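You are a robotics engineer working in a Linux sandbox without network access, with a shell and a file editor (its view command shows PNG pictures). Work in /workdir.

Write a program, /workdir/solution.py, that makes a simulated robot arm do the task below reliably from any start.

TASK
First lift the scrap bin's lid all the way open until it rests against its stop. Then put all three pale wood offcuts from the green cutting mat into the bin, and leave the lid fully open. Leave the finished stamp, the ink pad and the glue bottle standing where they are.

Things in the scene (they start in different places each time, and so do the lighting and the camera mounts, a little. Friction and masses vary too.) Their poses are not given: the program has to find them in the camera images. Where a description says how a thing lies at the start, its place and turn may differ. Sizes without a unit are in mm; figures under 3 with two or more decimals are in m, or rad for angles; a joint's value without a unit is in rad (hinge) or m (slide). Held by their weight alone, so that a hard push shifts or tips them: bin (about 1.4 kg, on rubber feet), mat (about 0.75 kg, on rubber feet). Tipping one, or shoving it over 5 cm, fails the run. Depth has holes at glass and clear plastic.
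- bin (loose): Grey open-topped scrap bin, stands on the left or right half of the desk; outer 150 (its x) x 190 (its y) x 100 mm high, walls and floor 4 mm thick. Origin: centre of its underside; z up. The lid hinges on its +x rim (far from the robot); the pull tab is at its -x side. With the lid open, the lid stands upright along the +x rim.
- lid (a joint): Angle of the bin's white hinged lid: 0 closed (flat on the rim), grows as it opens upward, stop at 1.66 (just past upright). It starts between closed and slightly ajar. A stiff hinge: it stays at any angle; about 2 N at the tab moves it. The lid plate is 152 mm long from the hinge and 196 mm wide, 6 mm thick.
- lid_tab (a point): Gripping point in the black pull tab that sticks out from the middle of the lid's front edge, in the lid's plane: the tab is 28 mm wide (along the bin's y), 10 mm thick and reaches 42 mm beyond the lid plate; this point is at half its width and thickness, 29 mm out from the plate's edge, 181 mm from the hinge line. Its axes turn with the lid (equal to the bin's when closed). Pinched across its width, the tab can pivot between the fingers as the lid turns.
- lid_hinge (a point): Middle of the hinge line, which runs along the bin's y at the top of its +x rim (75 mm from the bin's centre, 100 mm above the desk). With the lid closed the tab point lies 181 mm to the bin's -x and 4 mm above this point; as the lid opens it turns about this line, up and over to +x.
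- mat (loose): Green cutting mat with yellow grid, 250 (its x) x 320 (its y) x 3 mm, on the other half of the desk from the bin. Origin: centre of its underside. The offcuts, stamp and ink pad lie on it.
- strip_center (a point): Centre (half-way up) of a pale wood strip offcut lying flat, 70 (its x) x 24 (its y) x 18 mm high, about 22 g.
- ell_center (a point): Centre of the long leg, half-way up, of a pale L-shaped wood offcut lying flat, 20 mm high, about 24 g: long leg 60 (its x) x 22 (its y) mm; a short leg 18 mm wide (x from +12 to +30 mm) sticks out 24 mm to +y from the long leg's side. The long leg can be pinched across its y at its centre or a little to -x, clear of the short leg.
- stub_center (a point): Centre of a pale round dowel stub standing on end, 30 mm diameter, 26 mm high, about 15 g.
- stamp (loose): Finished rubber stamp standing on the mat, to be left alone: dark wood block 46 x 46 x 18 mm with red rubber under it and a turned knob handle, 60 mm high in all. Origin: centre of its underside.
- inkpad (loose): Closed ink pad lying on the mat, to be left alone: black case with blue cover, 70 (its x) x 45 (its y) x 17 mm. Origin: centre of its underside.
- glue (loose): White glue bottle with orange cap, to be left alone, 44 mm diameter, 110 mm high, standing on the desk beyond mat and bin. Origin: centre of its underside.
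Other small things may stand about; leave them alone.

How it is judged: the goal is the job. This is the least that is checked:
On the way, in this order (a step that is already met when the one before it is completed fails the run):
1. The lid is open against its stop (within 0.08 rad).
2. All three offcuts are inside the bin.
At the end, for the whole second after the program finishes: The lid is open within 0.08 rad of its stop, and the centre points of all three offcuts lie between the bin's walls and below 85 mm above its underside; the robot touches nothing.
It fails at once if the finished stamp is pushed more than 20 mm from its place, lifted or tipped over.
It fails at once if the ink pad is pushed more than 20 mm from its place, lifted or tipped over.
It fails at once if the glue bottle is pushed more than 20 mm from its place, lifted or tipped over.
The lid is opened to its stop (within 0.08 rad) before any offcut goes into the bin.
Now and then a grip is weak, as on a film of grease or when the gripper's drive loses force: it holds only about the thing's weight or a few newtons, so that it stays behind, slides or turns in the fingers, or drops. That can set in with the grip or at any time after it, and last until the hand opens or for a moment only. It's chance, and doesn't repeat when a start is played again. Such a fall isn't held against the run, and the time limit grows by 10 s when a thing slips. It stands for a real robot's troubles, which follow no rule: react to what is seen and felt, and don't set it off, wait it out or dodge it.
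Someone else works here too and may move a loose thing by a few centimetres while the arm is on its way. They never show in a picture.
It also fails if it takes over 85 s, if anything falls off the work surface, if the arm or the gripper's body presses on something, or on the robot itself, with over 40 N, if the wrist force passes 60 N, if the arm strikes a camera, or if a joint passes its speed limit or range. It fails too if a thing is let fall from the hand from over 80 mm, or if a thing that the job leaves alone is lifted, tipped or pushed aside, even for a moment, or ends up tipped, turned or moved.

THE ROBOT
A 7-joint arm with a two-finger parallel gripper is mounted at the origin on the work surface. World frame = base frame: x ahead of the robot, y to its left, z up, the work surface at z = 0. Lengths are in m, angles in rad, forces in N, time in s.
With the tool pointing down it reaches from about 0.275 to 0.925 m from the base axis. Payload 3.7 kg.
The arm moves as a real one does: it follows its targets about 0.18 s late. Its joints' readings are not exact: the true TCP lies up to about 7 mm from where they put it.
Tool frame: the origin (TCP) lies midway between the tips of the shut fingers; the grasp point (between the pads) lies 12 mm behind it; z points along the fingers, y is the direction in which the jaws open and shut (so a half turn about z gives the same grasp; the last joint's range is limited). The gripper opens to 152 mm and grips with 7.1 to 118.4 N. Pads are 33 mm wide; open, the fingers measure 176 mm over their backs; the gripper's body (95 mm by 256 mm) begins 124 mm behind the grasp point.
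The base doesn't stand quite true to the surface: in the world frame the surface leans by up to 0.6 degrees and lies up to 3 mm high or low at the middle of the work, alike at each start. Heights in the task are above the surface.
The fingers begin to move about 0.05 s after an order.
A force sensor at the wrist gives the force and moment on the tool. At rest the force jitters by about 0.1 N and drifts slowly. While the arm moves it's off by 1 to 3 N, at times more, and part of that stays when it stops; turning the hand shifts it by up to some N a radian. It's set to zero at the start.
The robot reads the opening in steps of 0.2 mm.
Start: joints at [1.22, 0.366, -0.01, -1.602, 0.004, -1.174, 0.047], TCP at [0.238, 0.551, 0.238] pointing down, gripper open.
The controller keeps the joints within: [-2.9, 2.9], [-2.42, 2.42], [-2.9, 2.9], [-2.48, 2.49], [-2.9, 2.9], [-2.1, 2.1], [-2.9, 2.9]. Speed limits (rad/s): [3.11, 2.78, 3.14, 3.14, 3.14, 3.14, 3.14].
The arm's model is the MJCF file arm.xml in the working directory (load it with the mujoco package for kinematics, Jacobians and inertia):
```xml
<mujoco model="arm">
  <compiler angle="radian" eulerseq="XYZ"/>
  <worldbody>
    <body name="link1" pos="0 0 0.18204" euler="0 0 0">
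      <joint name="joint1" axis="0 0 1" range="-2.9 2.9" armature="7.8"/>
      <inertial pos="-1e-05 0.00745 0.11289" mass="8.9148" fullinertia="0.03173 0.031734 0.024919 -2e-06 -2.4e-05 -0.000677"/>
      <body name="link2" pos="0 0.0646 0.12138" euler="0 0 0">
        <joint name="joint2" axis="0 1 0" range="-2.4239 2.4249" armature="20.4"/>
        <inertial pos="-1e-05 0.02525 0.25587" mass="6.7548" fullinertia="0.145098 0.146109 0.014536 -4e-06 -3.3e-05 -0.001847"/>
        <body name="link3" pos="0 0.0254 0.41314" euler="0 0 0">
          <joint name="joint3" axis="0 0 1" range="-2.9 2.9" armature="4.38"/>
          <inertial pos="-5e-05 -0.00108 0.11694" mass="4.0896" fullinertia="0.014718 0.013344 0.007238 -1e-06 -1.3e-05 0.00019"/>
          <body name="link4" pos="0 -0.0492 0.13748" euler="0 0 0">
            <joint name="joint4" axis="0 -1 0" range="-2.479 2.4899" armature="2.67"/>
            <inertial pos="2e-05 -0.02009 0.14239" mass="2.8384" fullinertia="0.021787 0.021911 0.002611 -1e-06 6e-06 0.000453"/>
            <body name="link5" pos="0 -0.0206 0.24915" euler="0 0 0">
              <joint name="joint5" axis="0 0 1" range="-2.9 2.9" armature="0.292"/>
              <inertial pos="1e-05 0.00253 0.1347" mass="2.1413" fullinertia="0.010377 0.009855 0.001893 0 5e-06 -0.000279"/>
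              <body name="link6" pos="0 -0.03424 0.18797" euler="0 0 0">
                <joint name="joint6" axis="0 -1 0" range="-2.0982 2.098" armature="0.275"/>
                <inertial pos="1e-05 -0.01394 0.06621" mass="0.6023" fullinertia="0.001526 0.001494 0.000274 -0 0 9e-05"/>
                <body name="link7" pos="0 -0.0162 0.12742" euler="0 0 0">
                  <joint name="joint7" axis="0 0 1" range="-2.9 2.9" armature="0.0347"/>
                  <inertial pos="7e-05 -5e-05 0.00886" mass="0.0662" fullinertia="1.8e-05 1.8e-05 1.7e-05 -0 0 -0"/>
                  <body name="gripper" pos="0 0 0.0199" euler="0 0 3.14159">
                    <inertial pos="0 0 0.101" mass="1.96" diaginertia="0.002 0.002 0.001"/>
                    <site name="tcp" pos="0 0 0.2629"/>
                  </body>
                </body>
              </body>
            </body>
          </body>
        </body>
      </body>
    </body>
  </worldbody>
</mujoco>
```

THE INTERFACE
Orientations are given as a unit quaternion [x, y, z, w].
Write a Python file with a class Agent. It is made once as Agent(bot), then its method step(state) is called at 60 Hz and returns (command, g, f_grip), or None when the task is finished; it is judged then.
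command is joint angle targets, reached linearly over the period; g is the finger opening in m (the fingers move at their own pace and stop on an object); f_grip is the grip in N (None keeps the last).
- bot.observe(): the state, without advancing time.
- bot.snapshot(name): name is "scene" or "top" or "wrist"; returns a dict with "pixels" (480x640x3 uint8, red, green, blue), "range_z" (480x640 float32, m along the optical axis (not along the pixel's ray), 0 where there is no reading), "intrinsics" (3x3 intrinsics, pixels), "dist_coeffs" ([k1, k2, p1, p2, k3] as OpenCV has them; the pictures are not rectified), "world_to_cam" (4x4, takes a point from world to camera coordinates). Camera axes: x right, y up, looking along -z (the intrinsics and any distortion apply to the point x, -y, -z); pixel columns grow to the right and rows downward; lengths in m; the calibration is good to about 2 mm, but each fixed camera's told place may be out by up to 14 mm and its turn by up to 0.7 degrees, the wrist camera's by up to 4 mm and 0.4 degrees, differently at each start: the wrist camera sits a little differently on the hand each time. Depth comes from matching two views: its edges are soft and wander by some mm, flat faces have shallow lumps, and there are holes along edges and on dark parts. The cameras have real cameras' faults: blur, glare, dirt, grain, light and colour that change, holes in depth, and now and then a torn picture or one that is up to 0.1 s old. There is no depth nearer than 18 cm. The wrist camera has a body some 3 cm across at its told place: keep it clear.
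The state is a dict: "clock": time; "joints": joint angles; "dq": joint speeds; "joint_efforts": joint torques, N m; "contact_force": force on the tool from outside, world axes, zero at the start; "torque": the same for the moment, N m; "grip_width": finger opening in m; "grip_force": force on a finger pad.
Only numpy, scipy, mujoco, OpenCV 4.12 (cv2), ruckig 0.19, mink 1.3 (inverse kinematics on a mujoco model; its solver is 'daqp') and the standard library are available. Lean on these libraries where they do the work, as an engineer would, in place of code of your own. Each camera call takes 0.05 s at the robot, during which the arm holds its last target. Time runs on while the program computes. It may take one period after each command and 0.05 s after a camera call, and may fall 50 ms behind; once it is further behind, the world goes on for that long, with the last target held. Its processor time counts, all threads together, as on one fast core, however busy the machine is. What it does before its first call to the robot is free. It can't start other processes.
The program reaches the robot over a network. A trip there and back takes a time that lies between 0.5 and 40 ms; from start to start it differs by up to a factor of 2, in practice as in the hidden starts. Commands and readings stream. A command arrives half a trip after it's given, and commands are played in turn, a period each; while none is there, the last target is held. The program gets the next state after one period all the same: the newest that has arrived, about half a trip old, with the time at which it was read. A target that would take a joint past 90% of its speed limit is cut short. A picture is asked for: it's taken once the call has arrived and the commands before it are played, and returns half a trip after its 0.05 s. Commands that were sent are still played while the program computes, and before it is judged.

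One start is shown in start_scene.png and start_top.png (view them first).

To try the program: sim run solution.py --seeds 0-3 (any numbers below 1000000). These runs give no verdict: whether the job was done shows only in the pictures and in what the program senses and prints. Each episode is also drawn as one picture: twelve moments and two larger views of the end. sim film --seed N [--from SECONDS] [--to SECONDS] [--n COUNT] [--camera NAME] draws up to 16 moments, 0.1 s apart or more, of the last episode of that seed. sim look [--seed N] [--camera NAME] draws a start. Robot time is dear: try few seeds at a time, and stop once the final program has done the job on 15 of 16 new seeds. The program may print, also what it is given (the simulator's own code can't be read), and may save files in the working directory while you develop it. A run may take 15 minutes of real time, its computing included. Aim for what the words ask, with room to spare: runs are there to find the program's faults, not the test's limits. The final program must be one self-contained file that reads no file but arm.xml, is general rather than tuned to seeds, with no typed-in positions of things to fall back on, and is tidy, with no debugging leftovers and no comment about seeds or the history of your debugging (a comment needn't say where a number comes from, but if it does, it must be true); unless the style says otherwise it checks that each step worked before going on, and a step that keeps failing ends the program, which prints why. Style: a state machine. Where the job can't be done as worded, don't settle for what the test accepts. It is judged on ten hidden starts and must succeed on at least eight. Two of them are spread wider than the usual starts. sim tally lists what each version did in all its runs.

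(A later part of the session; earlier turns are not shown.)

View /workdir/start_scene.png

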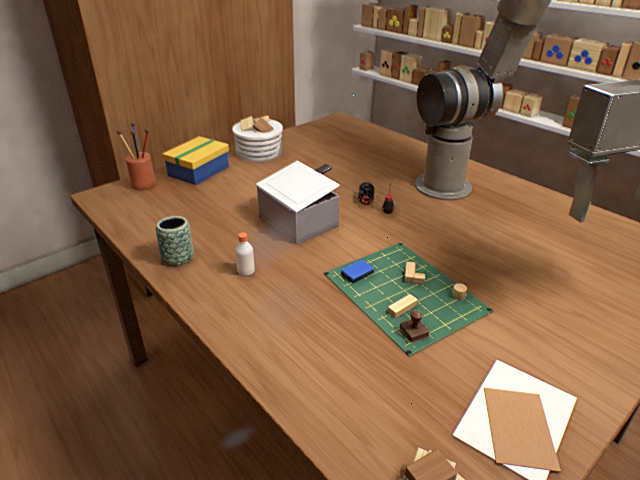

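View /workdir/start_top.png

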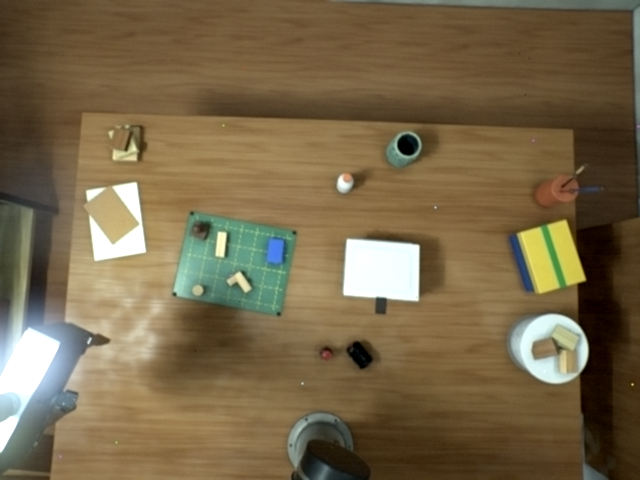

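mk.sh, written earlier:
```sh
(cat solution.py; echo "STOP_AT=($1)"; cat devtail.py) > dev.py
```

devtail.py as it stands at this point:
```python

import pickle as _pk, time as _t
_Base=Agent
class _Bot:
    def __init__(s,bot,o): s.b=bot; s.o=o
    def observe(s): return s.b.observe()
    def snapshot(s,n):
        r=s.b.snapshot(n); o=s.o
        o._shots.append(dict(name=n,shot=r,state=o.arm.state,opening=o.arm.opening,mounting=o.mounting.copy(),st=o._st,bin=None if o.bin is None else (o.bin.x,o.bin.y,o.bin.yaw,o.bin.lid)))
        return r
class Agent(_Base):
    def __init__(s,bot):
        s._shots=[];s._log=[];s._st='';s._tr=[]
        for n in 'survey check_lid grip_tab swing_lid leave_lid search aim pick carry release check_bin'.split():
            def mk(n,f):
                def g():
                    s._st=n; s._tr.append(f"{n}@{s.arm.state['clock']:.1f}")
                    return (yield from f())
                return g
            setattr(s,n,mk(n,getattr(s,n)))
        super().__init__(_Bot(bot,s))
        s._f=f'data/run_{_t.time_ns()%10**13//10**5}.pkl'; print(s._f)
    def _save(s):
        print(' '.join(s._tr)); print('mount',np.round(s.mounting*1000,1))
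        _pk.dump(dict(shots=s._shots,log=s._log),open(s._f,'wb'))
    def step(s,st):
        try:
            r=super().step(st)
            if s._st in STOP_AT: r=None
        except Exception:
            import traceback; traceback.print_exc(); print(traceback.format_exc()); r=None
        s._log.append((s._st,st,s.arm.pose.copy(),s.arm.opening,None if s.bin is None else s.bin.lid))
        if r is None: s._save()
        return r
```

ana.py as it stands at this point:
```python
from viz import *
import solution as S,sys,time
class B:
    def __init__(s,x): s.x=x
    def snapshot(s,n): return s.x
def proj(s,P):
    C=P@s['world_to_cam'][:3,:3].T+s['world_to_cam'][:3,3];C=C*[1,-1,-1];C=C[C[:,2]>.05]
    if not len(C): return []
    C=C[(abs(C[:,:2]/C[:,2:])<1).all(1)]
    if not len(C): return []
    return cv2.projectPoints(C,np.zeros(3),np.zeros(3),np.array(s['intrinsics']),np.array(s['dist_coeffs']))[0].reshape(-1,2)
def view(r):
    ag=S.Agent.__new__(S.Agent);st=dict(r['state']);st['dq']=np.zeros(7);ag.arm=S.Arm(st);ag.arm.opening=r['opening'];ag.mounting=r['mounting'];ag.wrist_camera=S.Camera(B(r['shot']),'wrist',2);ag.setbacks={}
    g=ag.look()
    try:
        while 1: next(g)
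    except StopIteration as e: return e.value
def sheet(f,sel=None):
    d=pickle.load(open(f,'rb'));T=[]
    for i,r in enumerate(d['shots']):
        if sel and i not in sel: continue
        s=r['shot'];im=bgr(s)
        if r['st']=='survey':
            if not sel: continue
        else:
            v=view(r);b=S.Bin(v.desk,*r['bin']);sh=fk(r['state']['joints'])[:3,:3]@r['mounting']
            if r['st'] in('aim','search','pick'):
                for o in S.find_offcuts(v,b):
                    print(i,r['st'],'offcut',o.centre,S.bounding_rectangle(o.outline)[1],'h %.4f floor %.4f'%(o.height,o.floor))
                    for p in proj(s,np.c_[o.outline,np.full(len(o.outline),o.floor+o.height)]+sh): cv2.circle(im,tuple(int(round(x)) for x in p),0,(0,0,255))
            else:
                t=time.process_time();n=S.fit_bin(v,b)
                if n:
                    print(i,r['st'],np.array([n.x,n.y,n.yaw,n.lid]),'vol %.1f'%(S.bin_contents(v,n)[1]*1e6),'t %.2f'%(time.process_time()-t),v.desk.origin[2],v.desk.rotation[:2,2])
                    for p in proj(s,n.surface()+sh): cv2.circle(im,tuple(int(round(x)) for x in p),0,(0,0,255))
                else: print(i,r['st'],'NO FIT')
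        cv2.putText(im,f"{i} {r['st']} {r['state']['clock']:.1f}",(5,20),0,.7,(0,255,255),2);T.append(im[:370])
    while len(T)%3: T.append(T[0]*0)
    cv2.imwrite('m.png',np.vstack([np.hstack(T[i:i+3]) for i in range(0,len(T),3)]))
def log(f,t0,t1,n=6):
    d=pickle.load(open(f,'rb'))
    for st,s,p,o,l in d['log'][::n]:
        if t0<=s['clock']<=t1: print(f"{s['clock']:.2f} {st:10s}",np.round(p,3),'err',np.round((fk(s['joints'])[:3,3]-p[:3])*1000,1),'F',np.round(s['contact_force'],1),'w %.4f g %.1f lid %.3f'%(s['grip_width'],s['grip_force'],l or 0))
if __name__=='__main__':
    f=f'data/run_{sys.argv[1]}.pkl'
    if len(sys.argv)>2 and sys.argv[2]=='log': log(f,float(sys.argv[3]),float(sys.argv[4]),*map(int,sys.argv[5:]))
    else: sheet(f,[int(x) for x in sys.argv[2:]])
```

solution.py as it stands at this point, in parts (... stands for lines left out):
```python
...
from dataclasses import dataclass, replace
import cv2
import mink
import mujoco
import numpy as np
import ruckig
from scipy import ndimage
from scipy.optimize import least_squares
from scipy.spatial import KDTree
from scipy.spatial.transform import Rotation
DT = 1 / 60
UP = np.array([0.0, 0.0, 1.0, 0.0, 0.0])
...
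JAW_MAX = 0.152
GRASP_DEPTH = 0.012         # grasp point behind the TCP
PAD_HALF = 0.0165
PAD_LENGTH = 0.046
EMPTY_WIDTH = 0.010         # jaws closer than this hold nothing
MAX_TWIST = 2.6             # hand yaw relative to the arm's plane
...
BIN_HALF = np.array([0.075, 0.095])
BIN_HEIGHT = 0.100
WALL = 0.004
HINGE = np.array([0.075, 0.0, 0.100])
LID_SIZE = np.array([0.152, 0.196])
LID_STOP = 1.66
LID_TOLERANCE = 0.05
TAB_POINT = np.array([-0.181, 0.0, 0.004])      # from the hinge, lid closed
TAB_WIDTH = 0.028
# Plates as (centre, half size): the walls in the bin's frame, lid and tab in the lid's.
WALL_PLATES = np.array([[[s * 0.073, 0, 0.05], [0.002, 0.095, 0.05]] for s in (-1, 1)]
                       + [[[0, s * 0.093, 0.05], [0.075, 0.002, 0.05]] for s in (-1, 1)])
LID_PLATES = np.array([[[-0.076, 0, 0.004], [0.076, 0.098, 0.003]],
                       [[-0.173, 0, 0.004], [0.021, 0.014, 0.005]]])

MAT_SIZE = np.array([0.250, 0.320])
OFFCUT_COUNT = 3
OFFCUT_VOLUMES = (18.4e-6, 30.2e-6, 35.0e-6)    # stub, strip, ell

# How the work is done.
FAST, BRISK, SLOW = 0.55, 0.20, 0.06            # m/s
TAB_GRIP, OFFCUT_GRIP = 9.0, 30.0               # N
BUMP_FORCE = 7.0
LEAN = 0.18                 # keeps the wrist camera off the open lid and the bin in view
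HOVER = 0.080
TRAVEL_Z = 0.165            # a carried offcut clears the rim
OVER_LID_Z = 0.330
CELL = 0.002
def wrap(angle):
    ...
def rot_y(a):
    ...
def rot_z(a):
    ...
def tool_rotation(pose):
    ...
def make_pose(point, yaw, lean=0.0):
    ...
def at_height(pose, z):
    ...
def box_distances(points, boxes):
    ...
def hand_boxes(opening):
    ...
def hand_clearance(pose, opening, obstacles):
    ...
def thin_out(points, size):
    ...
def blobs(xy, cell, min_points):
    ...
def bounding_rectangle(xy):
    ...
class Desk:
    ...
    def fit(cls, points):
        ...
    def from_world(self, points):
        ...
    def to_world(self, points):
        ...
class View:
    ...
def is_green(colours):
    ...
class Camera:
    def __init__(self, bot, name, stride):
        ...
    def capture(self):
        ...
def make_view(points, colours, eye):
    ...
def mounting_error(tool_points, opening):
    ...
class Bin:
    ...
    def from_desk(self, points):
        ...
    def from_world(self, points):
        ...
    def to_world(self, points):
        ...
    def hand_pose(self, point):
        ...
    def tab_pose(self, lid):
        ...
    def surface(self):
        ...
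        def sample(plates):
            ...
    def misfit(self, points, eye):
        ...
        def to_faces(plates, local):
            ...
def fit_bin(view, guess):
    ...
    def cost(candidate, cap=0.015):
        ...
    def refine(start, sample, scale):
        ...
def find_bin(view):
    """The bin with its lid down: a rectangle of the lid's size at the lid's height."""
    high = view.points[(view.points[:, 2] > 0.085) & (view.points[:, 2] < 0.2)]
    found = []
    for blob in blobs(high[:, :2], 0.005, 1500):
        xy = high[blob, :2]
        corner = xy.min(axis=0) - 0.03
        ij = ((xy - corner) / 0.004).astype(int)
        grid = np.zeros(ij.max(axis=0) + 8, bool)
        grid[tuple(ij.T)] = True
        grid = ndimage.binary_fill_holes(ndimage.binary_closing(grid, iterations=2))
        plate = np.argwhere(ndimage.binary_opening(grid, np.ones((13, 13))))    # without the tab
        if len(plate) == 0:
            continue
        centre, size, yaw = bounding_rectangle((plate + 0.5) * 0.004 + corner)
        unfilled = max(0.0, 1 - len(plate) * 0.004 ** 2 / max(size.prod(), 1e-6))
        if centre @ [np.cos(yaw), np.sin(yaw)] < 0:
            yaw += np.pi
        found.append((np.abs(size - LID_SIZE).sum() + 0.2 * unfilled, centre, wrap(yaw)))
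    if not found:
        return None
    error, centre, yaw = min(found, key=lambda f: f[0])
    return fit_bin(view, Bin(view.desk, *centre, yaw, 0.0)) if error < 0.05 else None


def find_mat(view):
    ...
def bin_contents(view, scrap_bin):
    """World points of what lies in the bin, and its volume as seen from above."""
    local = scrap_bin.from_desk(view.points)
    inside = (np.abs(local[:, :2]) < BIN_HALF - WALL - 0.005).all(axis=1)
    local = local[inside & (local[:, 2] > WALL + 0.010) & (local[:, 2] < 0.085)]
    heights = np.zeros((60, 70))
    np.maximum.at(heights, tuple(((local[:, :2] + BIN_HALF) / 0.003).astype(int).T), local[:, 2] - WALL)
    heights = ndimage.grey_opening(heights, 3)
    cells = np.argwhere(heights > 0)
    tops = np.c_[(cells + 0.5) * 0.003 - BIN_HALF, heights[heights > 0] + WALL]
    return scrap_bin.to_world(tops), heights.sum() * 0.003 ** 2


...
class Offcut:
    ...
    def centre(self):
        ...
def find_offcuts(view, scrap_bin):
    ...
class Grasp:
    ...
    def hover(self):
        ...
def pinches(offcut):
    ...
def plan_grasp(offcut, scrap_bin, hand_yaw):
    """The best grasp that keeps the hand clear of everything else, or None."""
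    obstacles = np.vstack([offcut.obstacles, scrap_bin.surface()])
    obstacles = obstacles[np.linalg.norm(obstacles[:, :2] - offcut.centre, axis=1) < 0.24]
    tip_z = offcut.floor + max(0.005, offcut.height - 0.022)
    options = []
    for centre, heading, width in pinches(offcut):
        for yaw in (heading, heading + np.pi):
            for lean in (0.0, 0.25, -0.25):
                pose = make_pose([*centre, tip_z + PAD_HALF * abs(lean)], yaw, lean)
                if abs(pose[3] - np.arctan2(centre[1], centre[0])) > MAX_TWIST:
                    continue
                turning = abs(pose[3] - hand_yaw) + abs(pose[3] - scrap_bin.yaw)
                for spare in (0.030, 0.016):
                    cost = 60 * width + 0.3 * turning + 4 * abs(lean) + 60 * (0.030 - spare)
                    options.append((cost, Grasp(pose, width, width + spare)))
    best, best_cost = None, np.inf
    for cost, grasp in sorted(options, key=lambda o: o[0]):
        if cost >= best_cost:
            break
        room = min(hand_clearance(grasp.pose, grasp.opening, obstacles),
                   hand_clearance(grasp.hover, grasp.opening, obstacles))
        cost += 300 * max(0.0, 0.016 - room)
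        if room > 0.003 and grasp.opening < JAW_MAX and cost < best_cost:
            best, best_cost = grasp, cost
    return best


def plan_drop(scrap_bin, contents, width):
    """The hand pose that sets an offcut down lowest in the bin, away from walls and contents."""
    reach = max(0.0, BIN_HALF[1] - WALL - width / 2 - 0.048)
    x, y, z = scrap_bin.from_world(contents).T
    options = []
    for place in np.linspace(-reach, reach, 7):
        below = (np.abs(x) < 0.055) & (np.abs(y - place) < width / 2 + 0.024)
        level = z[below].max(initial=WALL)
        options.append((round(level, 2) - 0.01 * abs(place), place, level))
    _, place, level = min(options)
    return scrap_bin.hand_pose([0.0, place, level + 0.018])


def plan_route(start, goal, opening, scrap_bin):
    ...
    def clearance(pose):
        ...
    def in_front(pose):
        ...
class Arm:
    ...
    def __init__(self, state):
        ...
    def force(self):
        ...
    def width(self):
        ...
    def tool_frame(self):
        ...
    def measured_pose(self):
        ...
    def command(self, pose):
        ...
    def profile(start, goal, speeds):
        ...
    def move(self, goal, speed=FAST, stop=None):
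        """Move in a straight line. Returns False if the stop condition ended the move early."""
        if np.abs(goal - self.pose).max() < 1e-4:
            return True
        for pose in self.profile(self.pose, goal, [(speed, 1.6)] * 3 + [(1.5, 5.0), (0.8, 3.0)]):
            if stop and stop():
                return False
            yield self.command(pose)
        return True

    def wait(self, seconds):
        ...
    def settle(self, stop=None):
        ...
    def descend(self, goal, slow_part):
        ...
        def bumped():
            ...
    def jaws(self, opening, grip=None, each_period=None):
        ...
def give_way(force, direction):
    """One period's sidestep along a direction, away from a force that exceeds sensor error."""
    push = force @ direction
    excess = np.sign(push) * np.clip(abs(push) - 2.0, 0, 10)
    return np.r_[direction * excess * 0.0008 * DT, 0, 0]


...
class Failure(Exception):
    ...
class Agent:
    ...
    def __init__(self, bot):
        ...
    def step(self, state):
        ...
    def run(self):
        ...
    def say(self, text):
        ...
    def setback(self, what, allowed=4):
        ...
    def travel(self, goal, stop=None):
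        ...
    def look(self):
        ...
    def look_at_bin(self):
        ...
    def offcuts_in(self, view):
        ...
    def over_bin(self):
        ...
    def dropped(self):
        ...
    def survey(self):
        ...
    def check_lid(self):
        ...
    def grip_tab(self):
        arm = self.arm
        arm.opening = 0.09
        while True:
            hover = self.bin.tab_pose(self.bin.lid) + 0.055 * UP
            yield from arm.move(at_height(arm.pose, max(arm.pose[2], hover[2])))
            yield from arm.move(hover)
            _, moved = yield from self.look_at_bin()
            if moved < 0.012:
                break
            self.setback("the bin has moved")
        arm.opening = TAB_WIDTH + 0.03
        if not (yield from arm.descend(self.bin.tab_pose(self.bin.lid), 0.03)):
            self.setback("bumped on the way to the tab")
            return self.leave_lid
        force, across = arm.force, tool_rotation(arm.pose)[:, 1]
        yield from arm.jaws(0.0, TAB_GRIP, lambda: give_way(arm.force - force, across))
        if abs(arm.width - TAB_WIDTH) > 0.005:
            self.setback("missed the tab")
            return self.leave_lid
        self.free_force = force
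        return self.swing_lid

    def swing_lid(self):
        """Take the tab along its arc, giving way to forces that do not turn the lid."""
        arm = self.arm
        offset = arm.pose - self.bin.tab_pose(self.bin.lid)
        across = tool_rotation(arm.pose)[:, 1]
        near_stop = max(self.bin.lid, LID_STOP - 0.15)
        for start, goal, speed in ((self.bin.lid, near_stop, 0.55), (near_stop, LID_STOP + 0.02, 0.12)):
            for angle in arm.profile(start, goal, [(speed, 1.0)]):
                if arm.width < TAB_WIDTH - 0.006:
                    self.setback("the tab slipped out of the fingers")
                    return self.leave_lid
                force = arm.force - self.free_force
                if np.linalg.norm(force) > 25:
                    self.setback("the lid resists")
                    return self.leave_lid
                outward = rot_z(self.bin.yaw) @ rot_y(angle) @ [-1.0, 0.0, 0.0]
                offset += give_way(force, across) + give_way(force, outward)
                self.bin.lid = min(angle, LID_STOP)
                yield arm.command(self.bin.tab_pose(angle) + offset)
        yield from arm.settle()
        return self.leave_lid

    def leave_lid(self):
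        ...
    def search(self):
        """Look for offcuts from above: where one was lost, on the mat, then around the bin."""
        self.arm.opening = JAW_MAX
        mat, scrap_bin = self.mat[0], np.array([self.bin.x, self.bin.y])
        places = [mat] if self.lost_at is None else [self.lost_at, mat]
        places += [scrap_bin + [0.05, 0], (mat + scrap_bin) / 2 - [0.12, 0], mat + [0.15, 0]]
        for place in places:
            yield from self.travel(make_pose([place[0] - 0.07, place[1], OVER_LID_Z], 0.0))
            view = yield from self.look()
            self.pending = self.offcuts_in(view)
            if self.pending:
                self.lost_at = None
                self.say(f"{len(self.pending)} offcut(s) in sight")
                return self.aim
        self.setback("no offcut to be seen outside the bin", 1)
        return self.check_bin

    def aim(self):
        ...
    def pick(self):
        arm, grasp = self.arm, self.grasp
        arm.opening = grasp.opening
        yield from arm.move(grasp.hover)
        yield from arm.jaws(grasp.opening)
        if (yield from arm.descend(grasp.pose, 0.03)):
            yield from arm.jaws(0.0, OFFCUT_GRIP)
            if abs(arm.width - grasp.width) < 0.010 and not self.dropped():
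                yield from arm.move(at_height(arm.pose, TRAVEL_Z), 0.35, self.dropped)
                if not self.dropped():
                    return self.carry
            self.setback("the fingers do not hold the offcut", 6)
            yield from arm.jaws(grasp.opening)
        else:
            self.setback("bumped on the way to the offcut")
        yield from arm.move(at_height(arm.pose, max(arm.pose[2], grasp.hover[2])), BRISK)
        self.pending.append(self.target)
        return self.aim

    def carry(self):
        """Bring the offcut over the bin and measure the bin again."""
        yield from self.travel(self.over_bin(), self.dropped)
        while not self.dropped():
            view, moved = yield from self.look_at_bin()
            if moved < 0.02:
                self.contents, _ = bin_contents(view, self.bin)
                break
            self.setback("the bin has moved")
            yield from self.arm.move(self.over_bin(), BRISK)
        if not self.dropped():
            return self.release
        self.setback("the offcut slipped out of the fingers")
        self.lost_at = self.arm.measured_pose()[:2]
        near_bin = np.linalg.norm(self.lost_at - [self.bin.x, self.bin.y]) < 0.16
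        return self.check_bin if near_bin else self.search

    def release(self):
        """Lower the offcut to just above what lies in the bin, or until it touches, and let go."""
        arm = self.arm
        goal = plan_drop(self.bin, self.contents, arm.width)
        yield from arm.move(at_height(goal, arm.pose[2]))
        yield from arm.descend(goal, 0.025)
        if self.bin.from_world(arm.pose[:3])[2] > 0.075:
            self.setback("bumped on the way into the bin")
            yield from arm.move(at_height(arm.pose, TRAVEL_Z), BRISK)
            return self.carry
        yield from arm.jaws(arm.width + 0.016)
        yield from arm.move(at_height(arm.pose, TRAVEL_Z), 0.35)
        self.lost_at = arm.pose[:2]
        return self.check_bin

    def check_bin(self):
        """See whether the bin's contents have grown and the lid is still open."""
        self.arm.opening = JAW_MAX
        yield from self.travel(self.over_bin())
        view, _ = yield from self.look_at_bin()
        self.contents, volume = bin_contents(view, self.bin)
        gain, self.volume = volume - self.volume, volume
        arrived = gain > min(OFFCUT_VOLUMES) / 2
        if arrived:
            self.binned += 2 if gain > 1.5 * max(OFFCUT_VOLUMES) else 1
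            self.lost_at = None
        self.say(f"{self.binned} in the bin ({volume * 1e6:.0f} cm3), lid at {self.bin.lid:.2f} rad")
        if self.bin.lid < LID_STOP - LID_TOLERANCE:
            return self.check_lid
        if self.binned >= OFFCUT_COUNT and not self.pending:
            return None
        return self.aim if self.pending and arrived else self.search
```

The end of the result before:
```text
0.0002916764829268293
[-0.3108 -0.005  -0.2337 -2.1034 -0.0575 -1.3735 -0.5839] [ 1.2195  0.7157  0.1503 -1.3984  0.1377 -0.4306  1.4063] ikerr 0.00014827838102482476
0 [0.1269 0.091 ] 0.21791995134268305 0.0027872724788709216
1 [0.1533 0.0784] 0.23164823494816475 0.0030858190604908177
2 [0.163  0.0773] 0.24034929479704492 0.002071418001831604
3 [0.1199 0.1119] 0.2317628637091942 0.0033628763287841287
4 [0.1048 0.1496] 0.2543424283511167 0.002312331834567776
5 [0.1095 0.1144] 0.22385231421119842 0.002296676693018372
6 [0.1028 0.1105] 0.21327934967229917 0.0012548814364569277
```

```bash
cd /workdir; export OPENBLAS_NUM_THREADS=1; cat > ed.py <<'E'
import sys
def sub(*pairs):
    s=open('solution.py').read()
    for a,b in zip(pairs[::2],pairs[1::2]):
        assert s.count(a)==1,(s.count(a),a)
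        s=s.replace(a,b)
    open('solution.py','w').write(s)
E
cat > e1.py <<'E'
from ed import sub
sub('''# Plates as (centre, half size): the walls in the bin's frame, lid and tab in the lid's.''','''# Plates as (centre, half size): walls and hinge barrel in the bin's frame, lid and tab in the lid's.''',
'''[0.075, 0.002, 0.05]] for s in (-1, 1)])''','''[0.075, 0.002, 0.05]] for s in (-1, 1)]
                       + [[HINGE, [0.005, 0.085, 0.003]]])''',
'''    return fit_bin(view, Bin(view.desk, *centre, yaw, 0.0)) if error < 0.05 else None''','''    return Bin(view.desk, *centre, yaw, 0.0) if error < 0.05 else None''',
'''"""World points of what lies in the bin, and its volume as seen from above."""''','''"""Bin-frame points on top of what lies in the bin, and its volume as seen from above."""''',
'return scrap_bin.to_world(tops), heights','return tops, heights',
'x, y, z = scrap_bin.from_world(contents).T','x, y, z = contents.T',
'''                turning = abs(pose[3] - hand_yaw) + abs(pose[3] - scrap_bin.yaw)''','''                turning = 0.6 * abs(pose[3] - hand_yaw) + 0.2 * abs(pose[3] - scrap_bin.yaw)''',
'0.3 * turning','turning',
'''[(speed, 1.6)] * 3''','''[(speed, max(0.6, 3 * speed))] * 3''',
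'0.0008 * DT','0.0004 * DT',
'abs(push) - 2.0','abs(push) - 1.5',
'''near_stop, 0.55), (near_stop, LID_STOP + 0.02, 0.12)''','''near_stop, 0.40), (near_stop, LID_STOP + 0.02, 0.12)''',
'[(speed, 1.0)]','[(speed, 0.6)]',
'TAB_GRIP, OFFCUT_GRIP = 9.0','TAB_GRIP, OFFCUT_GRIP = 8.0',
'''TRAVEL_Z), 0.35, self.dropped)''','''TRAVEL_Z), 0.25, self.dropped)''',
'''            view, moved = yield from self.look_at_bin()
            if moved < 0.02:
                self.contents, _ = bin_contents(view, self.bin)
''','''            _, moved = yield from self.look_at_bin()
            if moved < 0.02:
''',
'[2] > 0.075:','[2] > BIN_HEIGHT - 0.012:',
'self.binned += 2 if gain > 1.5 * max(OFFCUT_VOLUMES) else 1','self.binned += 1',
'''        self.setback("no offcut to be seen outside the bin", 1)
''','''        if self.volume > 0.87 * sum(OFFCUT_VOLUMES):
            self.binned = OFFCUT_COUNT
        else:
            self.setback("an offcut is neither in the bin nor to be seen outside", 1)
''')
E
python e1.py; python ana.py 88955107 6 7 8 12; sh mk.sh ""; cat >> dev.py <<'E'
_A2=Agent
class Agent(_A2):
    n=0
    def pick(s):
        s.n+=1
        if s.n==1:
            s.grasp.pose[:3]+=tool_rotation(s.grasp.pose)[:,1]*0.03
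        return (yield from _A2.pick(s))
E
time sim run dev.py --seeds 2
```

```text
6 check_lid [ 0.5882 -0.1078  0.2295  0.1885] vol 0.0 t 0.10 0.005134655380640682 [ 0.016 -0.001]
7 grip_tab [ 0.5867 -0.1082  0.2253  0.1898] vol 0.0 t 0.12 0.005529739725143753 [ 0.0158 -0.0009]
8 check_lid [ 0.5785 -0.1094  0.2261  1.6565] vol 0.0 t 0.09 0.005506853813385724 [ 0.0159 -0.0015]
12 carry [ 0.578  -0.1097  0.2256  1.6566] vol 0.0 t 0.07 0.006379352522341388 [ 0.0159 -0.0019]
seed 2: stopped at 21.37 s: the force at the wrist passed 60 N (21.37 s, 0.51 s of it while the program computed)
  peaks (forces smoothed over 0.04 s; joint_speed as a share of its limit): {'wrist_N': 63.49, 'joint_speed': 0.55}; upsets: ['bin was moved 19 mm at 5.3 s']
  printed:
    data/run_91553179.pkl
    [  3.4 s] lid at 0.19 rad
    [ 15.2 s] lid at 1.64 rad
    [ 17.6 s] 4 offcut(s) in sight
seed 2 drawn, picture: /workdir/pics/film_6_2.png
1 run

real	0m45.853s
user	0m0.064s
sys	0m0.012s
```

```bash
cd /workdir; export OPENBLAS_NUM_THREADS=1; python - <<'E'
s=open('devtail.py').read()
s=s.replace("o._shots.append(dict(","o._put('shots',dict(")
s=s.replace("s._log.append((","s._put('log',(")
s=s.replace("        _pk.dump(dict(shots=s._shots,log=s._log),open(s._f,'wb'))\n","    def _put(s,k,x):\n        _pk.dump((k,x),s._h); s._h.flush()\n")
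s=s.replace("print(s._f)","print(s._f); s._h=open(s._f,'wb')")
open('devtail.py','w').write(s)
s=open('ana.py').read()
s=s.replace("d=pickle.load(open(f,'rb'))","d=load(f)").replace("def sheet","""def load(f):
    h=open(f,'rb');d={'shots':[],'log':[]}
    while 1:
        try: x=pickle.load(h)
        except Exception: return d
        if isinstance(x,dict): return x
        d[x[0]].append(x[1])
def sheet""")
open('ana.py','w').write(s)
E
cat > bump.py <<'E'
_A2=Agent
class Agent(_A2):
    n=0
    def pick(s):
        s.n+=1
        if s.n==1:
            s.grasp.pose[:3]+=tool_rotation(s.grasp.pose)[:,1]*0.03
        return (yield from _A2.pick(s))
E
sh mk.sh "'carry',"; cat bump.py >> dev.py; sim run dev.py --seeds 2 | tee out.txt; R=$(grep -o 'run_[0-9]*' out.txt | cut -c5-); python ana.py $R; python ana.py $R log 4 13.5 8;  python ana.py $R log 20.7 23 1
```

View /workdir/m.png

```text
seed 2: stopped at 21.08 s: the force at the wrist passed 60 N (21.08 s, 0.18 s of it while the program computed)
  peaks (forces smoothed over 0.04 s; joint_speed as a share of its limit): {'wrist_N': 66.99, 'joint_speed': 0.56}; upsets: ['bin was moved 19 mm at 5.0 s']
  printed:
    data/run_92178953.pkl
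    [  3.0 s] lid at 0.19 rad
    [ 15.0 s] lid at 1.64 rad
    [ 17.3 s] 4 offcut(s) in sight
seed 2 drawn, picture: /workdir/pics/film_7_2.png
1 run
4 check_lid [ 0.5413  0.2211 -0.2014  0.1928] vol 0.0 t 0.12 0.006752067603193324 [0.0151 0.0064]
5 grip_tab [ 0.5414  0.2205 -0.2055  0.1937] vol 0.0 t 0.11 0.006725032898221766 [0.0148 0.0076]
6 check_lid [ 0.5529  0.2177 -0.2193  1.6412] vol 0.0 t 0.09 0.006669330115511278 [0.0138 0.0076]
7 search offcut [ 0.467  -0.2058] [0.0432 0.0612] h 0.0199 floor 0.0032
7 search offcut [ 0.5312 -0.0091] [0.024  0.0685] h 0.0177 floor 0.0020
7 search offcut [ 0.5229 -0.2468] [0.0257 0.0267] h 0.0261 floor 0.0027
7 search offcut [ 0.6107 -0.2466] [0.0175 0.0187] h 0.0532 floor 0.0045
8 aim offcut [ 0.4644 -0.205 ] [0.0456 0.0605] h 0.0202 floor 0.0028
8 aim offcut [ 0.5294 -0.008 ] [0.0251 0.0702] h 0.0181 floor 0.0018
8 aim offcut [ 0.5212 -0.2461] [0.0277 0.0277] h 0.0261 floor 0.0023
8 aim offcut [ 0.6098 -0.2465] [0.0168 0.0204] h 0.0571 floor 0.0017
4.02 grip_tab   [ 0.446  0.242  0.18  -0.201  0.18 ] err [ 1.6 -0.2  3.9] F [-0.  -0.1 -0.5] w 0.0899 g 0.0 lid 0.193
4.15 grip_tab   [ 0.446  0.242  0.18  -0.201  0.18 ] err [ 1.1 -0.2  2.2] F [-0.4 -0.3  0.2] w 0.0899 g 0.0 lid 0.193
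4.28 grip_tab   [ 0.446  0.242  0.18  -0.201  0.18 ] err [ 0.6 -0.   1. ] F [ 0.2 -0.   0.3] w 0.0899 g 0.0 lid 0.193
4.42 grip_tab   [ 0.446  0.242  0.18  -0.201  0.18 ] err [ 0.3 -0.1  0.4] F [ 0.1 -0.3  0.3] w 0.0899 g 0.0 lid 0.193
4.62 grip_tab   [ 0.446  0.242  0.18  -0.202  0.18 ] err [ 0.2 -0.3  0.7] F [ 0.2 -0.1  0.4] w 0.0899 g 0.0 lid 0.194
4.76 grip_tab   [ 0.446  0.242  0.172 -0.203  0.18 ] err [ 0.2 -0.4  8.3] F [-0.1 -0.6  0.2] w 0.0708 g 0.0 lid 0.194
4.89 grip_tab   [ 0.446  0.242  0.16  -0.205  0.18 ] err [ 0.7  0.6 17. ] F [ 0.2 -0.8  1.1] w 0.0589 g 0.0 lid 0.194
5.03 grip_tab   [ 0.446  0.242  0.155 -0.205  0.18 ] err [-0.3  0.6 11.3] F [-0.3 -0.3 -0.9] w 0.0580 g 0.0 lid 0.194
5.16 grip_tab   [ 0.446  0.242  0.155 -0.205  0.18 ] err [-1.  -0.   2.9] F [-0.6 -0.7 -0.7] w 0.0580 g 0.0 lid 0.194
5.29 grip_tab   [ 0.446  0.242  0.148 -0.205  0.18 ] err [-0.4 -0.   6.8] F [-0.4 -0.1 -0.1] w 0.0580 g 0.0 lid 0.194
5.42 grip_tab   [ 0.446  0.242  0.14  -0.205  0.18 ] err [ 0.3  0.4 12. ] F [-0.5  0.4  0.8] w 0.0580 g 0.0 lid 0.194
5.56 grip_tab   [ 0.446  0.242  0.132 -0.205  0.18 ] err [ 0.1  0.2 13. ] F [-1.2  0.4  0.5] w 0.0580 g 0.0 lid 0.194
5.69 grip_tab   [ 0.446  0.242  0.126 -0.205  0.18 ] err [-0.   0.  11.2] F [ 0.3 -0.1 -0.3] w 0.0580 g 0.0 lid 0.194
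5.83 grip_tab   [ 0.446  0.242  0.125 -0.205  0.18 ] err [-0.2 -0.1  4.2] F [-0.1 -0.2 -0.5] w 0.0580 g 0.0 lid 0.194
5.96 grip_tab   [ 0.446  0.242  0.125 -0.205  0.18 ] err [-0.3 -0.3  0.6] F [-0.6  0.1 -0.5] w 0.0580 g 0.0 lid 0.194
6.09 grip_tab   [ 0.446  0.242  0.125 -0.205  0.18 ] err [ 0.2 -0.2  0.3] F [-0.5  0.   0.1] w 0.0580 g 0.0 lid 0.194
6.22 grip_tab   [ 0.446  0.242  0.125 -0.205  0.18 ] err [ 0.4 -0.3  0.4] F [-0.2 -0.   0.2] w 0.0580 g 0.0 lid 0.194
6.36 grip_tab   [ 0.446  0.242  0.125 -0.205  0.18 ] err [ 0.4 -0.6  0.2] F [-0.1 -0.2 -0.2] w 0.0543 g 0.0 lid 0.194
6.49 grip_tab   [ 0.446  0.242  0.125 -0.205  0.18 ] err [ 0.1 -1.2 -0.1] F [-4.1 -6.6  0.8] w 0.0281 g 2.9 lid 0.194
6.62 swing_lid  [ 0.446  0.242  0.125 -0.205  0.18 ] err [ 0.2 -0.9 -0.1] F [ 0.9 -2.2  0.4] w 0.0281 g 8.0 lid 0.194
6.76 swing_lid  [ 0.446  0.242  0.126 -0.205  0.18 ] err [-0.  -0.9 -0.9] F [ 3.  -0.7 -0.3] w 0.0281 g 8.0 lid 0.198
6.89 swing_lid  [ 0.447  0.242  0.129 -0.205  0.18 ] err [-0.8 -0.8 -3.5] F [ 4.4 -1.2 -0.2] w 0.0281 g 8.0 lid 0.213
7.03 swing_lid  [ 0.448  0.241  0.133 -0.205  0.18 ] err [-2.3 -0.5 -7.9] F [ 6.5 -2.3 -1. ] w 0.0281 g 8.0 lid 0.238
7.16 swing_lid  [ 0.45   0.241  0.139 -0.205  0.18 ] err [ -5.2  -0.3 -13.7] F [ 4.3 -0.5 -2.7] w 0.0281 g 8.0 lid 0.274
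7.29 swing_lid  [ 0.453  0.241  0.147 -0.205  0.18 ] err [ -7.5  -0.  -17.7] F [ 3.2 -1.3 -3.4] w 0.0278 g 8.0 lid 0.321
7.42 swing_lid  [ 0.457  0.24   0.156 -0.205  0.18 ] err [ -8.4   0.1 -17.6] F [-2.8  0.2 -2.1] w 0.0278 g 8.0 lid 0.374
7.56 swing_lid  [ 0.461  0.239  0.165 -0.205  0.18 ] err [ -8.6   0.3 -16. ] F [-4.7 -0.3 -0.2] w 0.0278 g 8.0 lid 0.427
7.69 swing_lid  [ 0.465  0.238  0.173 -0.205  0.18 ] err [ -8.6   0.4 -15. ] F [-6.4 -0.2 -0.3] w 0.0278 g 8.0 lid 0.480
7.83 swing_lid  [ 0.47   0.237  0.182 -0.205  0.18 ] err [ -9.1   0.5 -14.6] F [-7.1 -0.5  0.9] w 0.0278 g 8.0 lid 0.534
7.96 swing_lid  [ 0.475  0.236  0.19  -0.205  0.18 ] err [ -9.6   0.6 -14.2] F [-6.1 -0.3  0.7] w 0.0278 g 8.0 lid 0.587
8.09 swing_lid  [ 0.48   0.235  0.198 -0.205  0.18 ] err [-10.    0.7 -13.6] F [-5.2 -0.3  1.6] w 0.0281 g 8.0 lid 0.640
8.22 swing_lid  [ 0.486  0.234  0.205 -0.205  0.18 ] err [-10.3   0.9 -12.8] F [-5.5 -2.3  0.7] w 0.0281 g 8.0 lid 0.694
8.36 swing_lid  [ 0.493  0.233  0.212 -0.205  0.18 ] err [-10.8   1.  -12.2] F [-5.3 -1.9  0.4] w 0.0281 g 8.0 lid 0.747
8.49 swing_lid  [ 0.5    0.231  0.219 -0.205  0.18 ] err [-11.2   1.2 -11.4] F [-3.9 -3.5  0.2] w 0.0281 g 8.0 lid 0.800
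8.62 swing_lid  [ 0.507  0.23   0.225 -0.205  0.18 ] err [-11.5   1.4 -10.3] F [-2.5 -4.1 -2.3] w 0.0281 g 8.0 lid 0.854
8.76 swing_lid  [ 0.514  0.228  0.231 -0.205  0.18 ] err [-11.2   1.9  -8.2] F [ 2.  -3.6 -6.4] w 0.0281 g 8.0 lid 0.907
8.89 swing_lid  [ 0.522  0.227  0.236 -0.205  0.18 ] err [-11.5   2.8  -5.5] F [ 1.7 -2.2 -6.7] w 0.0281 g 8.0 lid 0.960
9.03 swing_lid  [ 0.53   0.225  0.241 -0.205  0.18 ] err [-12.5   3.3  -4.6] F [-3.2 -1.8 -0.6] w 0.0281 g 8.0 lid 1.014
9.16 swing_lid  [ 0.539  0.223  0.246 -0.205  0.18 ] err [-13.7   3.6  -5.7] F [-6.1 -2.1  4.1] w 0.0281 g 8.0 lid 1.067
9.29 swing_lid  [ 0.547  0.221  0.25  -0.205  0.18 ] err [-14.    3.5  -5.5] F [-5.8 -1.5  5.6] w 0.0281 g 8.0 lid 1.120
9.43 swing_lid  [ 0.556  0.22   0.254 -0.205  0.18 ] err [-14.2   3.5  -4.6] F [-6.  -1.2  7.1] w 0.0281 g 8.0 lid 1.174
9.56 swing_lid  [ 0.564  0.218  0.258 -0.205  0.18 ] err [-14.3   3.5  -3.7] F [-4.  -2.6  4. ] w 0.0281 g 8.0 lid 1.227
9.69 swing_lid  [ 0.573  0.216  0.261 -0.205  0.18 ] err [-14.4   3.5  -3.1] F [-4.6 -2.6  6.3] w 0.0281 g 8.0 lid 1.280
9.82 swing_lid  [ 0.583  0.214  0.263 -0.205  0.18 ] err [-14.4   3.5  -2.6] F [-4.4 -3.   5.9] w 0.0281 g 8.0 lid 1.334
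9.96 swing_lid  [ 0.592  0.212  0.265 -0.205  0.18 ] err [-14.5   3.4  -1.8] F [-3.8 -3.   4.5] w 0.0281 g 8.0 lid 1.387
10.09 swing_lid  [ 0.6    0.21   0.266 -0.205  0.18 ] err [-13.2   3.1  -1.1] F [-3.3 -2.8  6.9] w 0.0281 g 8.0 lid 1.432
10.22 swing_lid  [ 0.606  0.209  0.267 -0.205  0.18 ] err [-10.6   2.5  -0.4] F [-3.3 -2.9  5.6] w 0.0281 g 8.0 lid 1.468
10.36 swing_lid  [ 0.61   0.208  0.267 -0.205  0.18 ] err [-7.7  1.8  0.1] F [-2.7 -3.1  5. ] w 0.0281 g 8.0 lid 1.492
10.49 swing_lid  [ 0.613  0.207  0.268 -0.205  0.18 ] err [-4.7  1.3  0.3] F [-3.3 -3.3  5.2] w 0.0281 g 8.0 lid 1.506
10.62 swing_lid  [ 0.613  0.207  0.268 -0.205  0.18 ] err [-1.9  0.8  0.3] F [-2.8 -3.9  4.7] w 0.0281 g 8.0 lid 1.510
10.76 swing_lid  [ 0.613  0.207  0.268 -0.205  0.18 ] err [-0.5  0.8  0.2] F [-3.  -4.7  5.1] w 0.0281 g 8.0 lid 1.511
10.89 swing_lid  [ 0.615  0.206  0.268 -0.205  0.18 ] err [-1.9  1.4  0.1] F [-3.2 -5.2  4.2] w 0.0281 g 8.0 lid 1.520
11.03 swing_lid  [ 0.618  0.205  0.268 -0.205  0.18 ] err [-4.1  2.3  0. ] F [-2.9 -4.3  1.2] w 0.0281 g 8.0 lid 1.536
11.16 swing_lid  [ 0.621  0.205  0.268 -0.205  0.18 ] err [-4.8  2.6  0.1] F [-3.  -4.2  2.5] w 0.0281 g 8.0 lid 1.552
11.29 swing_lid  [ 0.623  0.204  0.268 -0.205  0.18 ] err [-4.8  2.8  0.2] F [-3.2 -4.   3.4] w 0.0281 g 8.0 lid 1.568
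11.43 swing_lid  [ 0.626  0.203  0.268 -0.205  0.18 ] err [-4.6  2.9  0.2] F [-2.8 -4.2  4.3] w 0.0281 g 8.0 lid 1.584
11.56 swing_lid  [ 0.629  0.202  0.268 -0.205  0.18 ] err [-4.6  3.   0.2] F [-2.8 -4.5  4.5] w 0.0281 g 8.0 lid 1.600
11.69 swing_lid  [ 0.632  0.201  0.268 -0.205  0.18 ] err [-4.6  3.2  0.2] F [-2.9 -4.2  4.9] w 0.0281 g 8.0 lid 1.616
11.82 swing_lid  [ 0.635  0.201  0.268 -0.205  0.18 ] err [-4.4  2.9  0.2] F [-2.  -2.1  4.3] w 0.0281 g 8.0 lid 1.632
11.96 swing_lid  [ 0.637  0.2    0.268 -0.205  0.18 ] err [-4.4  2.8  0.3] F [-1.6  0.2  4.1] w 0.0281 g 8.0 lid 1.648
12.09 swing_lid  [ 0.64   0.2    0.268 -0.205  0.18 ] err [-4.4  2.7  0.4] F [-1.4  1.6  2.9] w 0.0281 g 8.0 lid 1.660
12.22 swing_lid  [ 0.642  0.199  0.268 -0.205  0.18 ] err [-3.8  2.4  0.4] F [-0.2  2.3  2.6] w 0.0281 g 8.0 lid 1.660
12.36 swing_lid  [ 0.643  0.199  0.268 -0.205  0.18 ] err [-1.8  1.7  0.2] F [-0.5  4.2  3. ] w 0.0281 g 8.0 lid 1.660
12.49 swing_lid  [ 0.643  0.199  0.268 -0.205  0.18 ] err [-0.2  1.2  0. ] F [-0.   4.5  2.9] w 0.0281 g 8.0 lid 1.660
12.62 leave_lid  [ 0.643  0.199  0.268 -0.205  0.18 ] err [0.1 1.1 0. ] F [-0.4  4.9  2.6] w 0.0281 g 8.0 lid 1.660
12.76 leave_lid  [ 0.643  0.199  0.268 -0.205  0.18 ] err [-0.4 -0.5 -0.2] F [-0.1 -0.7  0.5] w 0.0472 g 0.0 lid 1.660
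12.89 leave_lid  [ 0.643  0.199  0.268 -0.205  0.18 ] err [-0.3 -0.8 -0.5] F [-0.3 -0.   0.2] w 0.0573 g 0.0 lid 1.660
13.03 leave_lid  [ 0.643  0.199  0.275 -0.205  0.18 ] err [-0.3 -0.8 -7.2] F [-0.2 -0.3  0.2] w 0.0580 g 0.0 lid 1.660
13.16 leave_lid  [ 0.643  0.199  0.292 -0.205  0.18 ] err [ -0.5  -0.9 -22.6] F [ 0.1 -0.4 -0.4] w 0.0580 g 0.0 lid 1.660
13.29 leave_lid  [ 0.643  0.199  0.313 -0.205  0.18 ] err [ -0.2  -2.2 -36.3] F [ 0.4  0.9 -1.7] w 0.0580 g 0.0 lid 1.660
13.43 leave_lid  [ 0.643  0.199  0.327 -0.205  0.18 ] err [  0.8  -4.  -30.5] F [-0.2 -1.1  0.2] w 0.0580 g 0.0 lid 1.660
20.70 pick       [ 0.487 -0.223  0.033  0.312  0.   ] err [-0.7 -0.8  5.7] F [ 0.2  0.4 -0.4] w 0.0368 g 0.0 lid 1.641
20.72 pick       [ 0.487 -0.223  0.032  0.312  0.   ] err [-0.6 -0.9  6.6] F [ 0.1  0.1 -0.2] w 0.0368 g 0.0 lid 1.641
20.73 pick       [ 0.487 -0.223  0.031  0.312  0.   ] err [-0.5 -0.9  7.4] F [-0.2 -0.1 -0. ] w 0.0368 g 0.0 lid 1.641
20.75 pick       [ 0.487 -0.223  0.03   0.312  0.   ] err [-0.3 -1.   8.3] F [-0.1  0.2  0.4] w 0.0368 g 0.0 lid 1.641
20.77 pick       [ 0.487 -0.223  0.029  0.312  0.   ] err [-0.2 -1.   9.1] F [0.2 0.  0.5] w 0.0368 g 0.0 lid 1.641
20.78 pick       [ 0.487 -0.223  0.028  0.312  0.   ] err [-0.1 -1.1  9.9] F [-0.   0.   0.4] w 0.0368 g 0.0 lid 1.641
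20.80 pick       [ 0.487 -0.223  0.027  0.312  0.   ] err [ 0.  -1.1 10.6] F [-0.1 -0.   0.7] w 0.0368 g 0.0 lid 1.641
20.82 pick       [ 0.487 -0.223  0.026  0.312  0.   ] err [ 0.2 -1.2 11.3] F [-0.5  0.1  0.9] w 0.0368 g 0.0 lid 1.641
20.83 pick       [ 0.487 -0.223  0.025  0.312  0.   ] err [ 0.2 -1.2 11.8] F [-0.5 -0.2  0.7] w 0.0368 g 0.0 lid 1.641
20.85 pick       [ 0.487 -0.223  0.024  0.312  0.   ] err [ 0.3 -1.2 12.3] F [-0.2 -0.5  0.6] w 0.0368 g 0.0 lid 1.641
20.87 pick       [ 0.487 -0.223  0.023  0.312  0.   ] err [ 0.3 -1.2 12.6] F [-0.3 -1.1  0.6] w 0.0368 g 0.0 lid 1.641
20.88 pick       [ 0.487 -0.223  0.022  0.312  0.   ] err [ 0.3 -1.2 12.9] F [-0.2 -0.6  0.8] w 0.0368 g 0.0 lid 1.641
20.90 pick       [ 0.487 -0.223  0.021  0.312  0.   ] err [ 0.3 -1.2 13.1] F [-0.6 -1.   0.7] w 0.0368 g 0.0 lid 1.641
20.92 pick       [ 0.487 -0.223  0.02   0.312  0.   ] err [ 0.3 -1.2 13.3] F [ 0.1 -0.2  1. ] w 0.0368 g 0.0 lid 1.641
20.93 pick       [ 0.487 -0.223  0.019  0.312  0.   ] err [ 0.2 -1.2 13.4] F [ 0.3 -0.3  0.7] w 0.0368 g 0.0 lid 1.641
20.95 pick       [ 0.487 -0.223  0.018  0.312  0.   ] err [ 0.2 -1.2 13.4] F [ 0.2 -0.6  0.5] w 0.0368 g 0.0 lid 1.641
20.97 pick       [ 0.487 -0.223  0.017  0.312  0.   ] err [ 0.1 -1.2 13.4] F [ 0.6 -0.6  0.6] w 0.0368 g 0.0 lid 1.641
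20.98 pick       [ 0.487 -0.223  0.016  0.312  0.   ] err [-0.  -1.1 13.4] F [ 0.5 -0.3  0.3] w 0.0368 g 0.0 lid 1.641
21.00 pick       [ 0.487 -0.223  0.015  0.312  0.   ] err [-0.1 -1.1 13.4] F [ 0.2 -0.   0.5] w 0.0368 g 0.0 lid 1.641
21.02 pick       [ 0.487 -0.223  0.014  0.312  0.   ] err [-0.2 -1.1 13.3] F [0.6 0.8 0.6] w 0.0368 g 0.0 lid 1.641
21.03 pick       [ 0.487 -0.223  0.03   0.312  0.   ] err [-0.3 -1.1 -4. ] F [-3.1  3.3 20.9] w 0.0368 g 12.3 lid 1.641
21.05 pick       [ 0.487 -0.223  0.03   0.312  0.   ] err [-0.4 -1.2 -4.7] F [-9.6  6.1 59.8] w 0.0368 g 29.9 lid 1.641
21.07 pick       [ 0.487 -0.223  0.03   0.312  0.   ] err [-0.5 -1.2 -5.2] F [-14.    7.9  89.8] w 0.0368 g 45.1 lid 1.641
```

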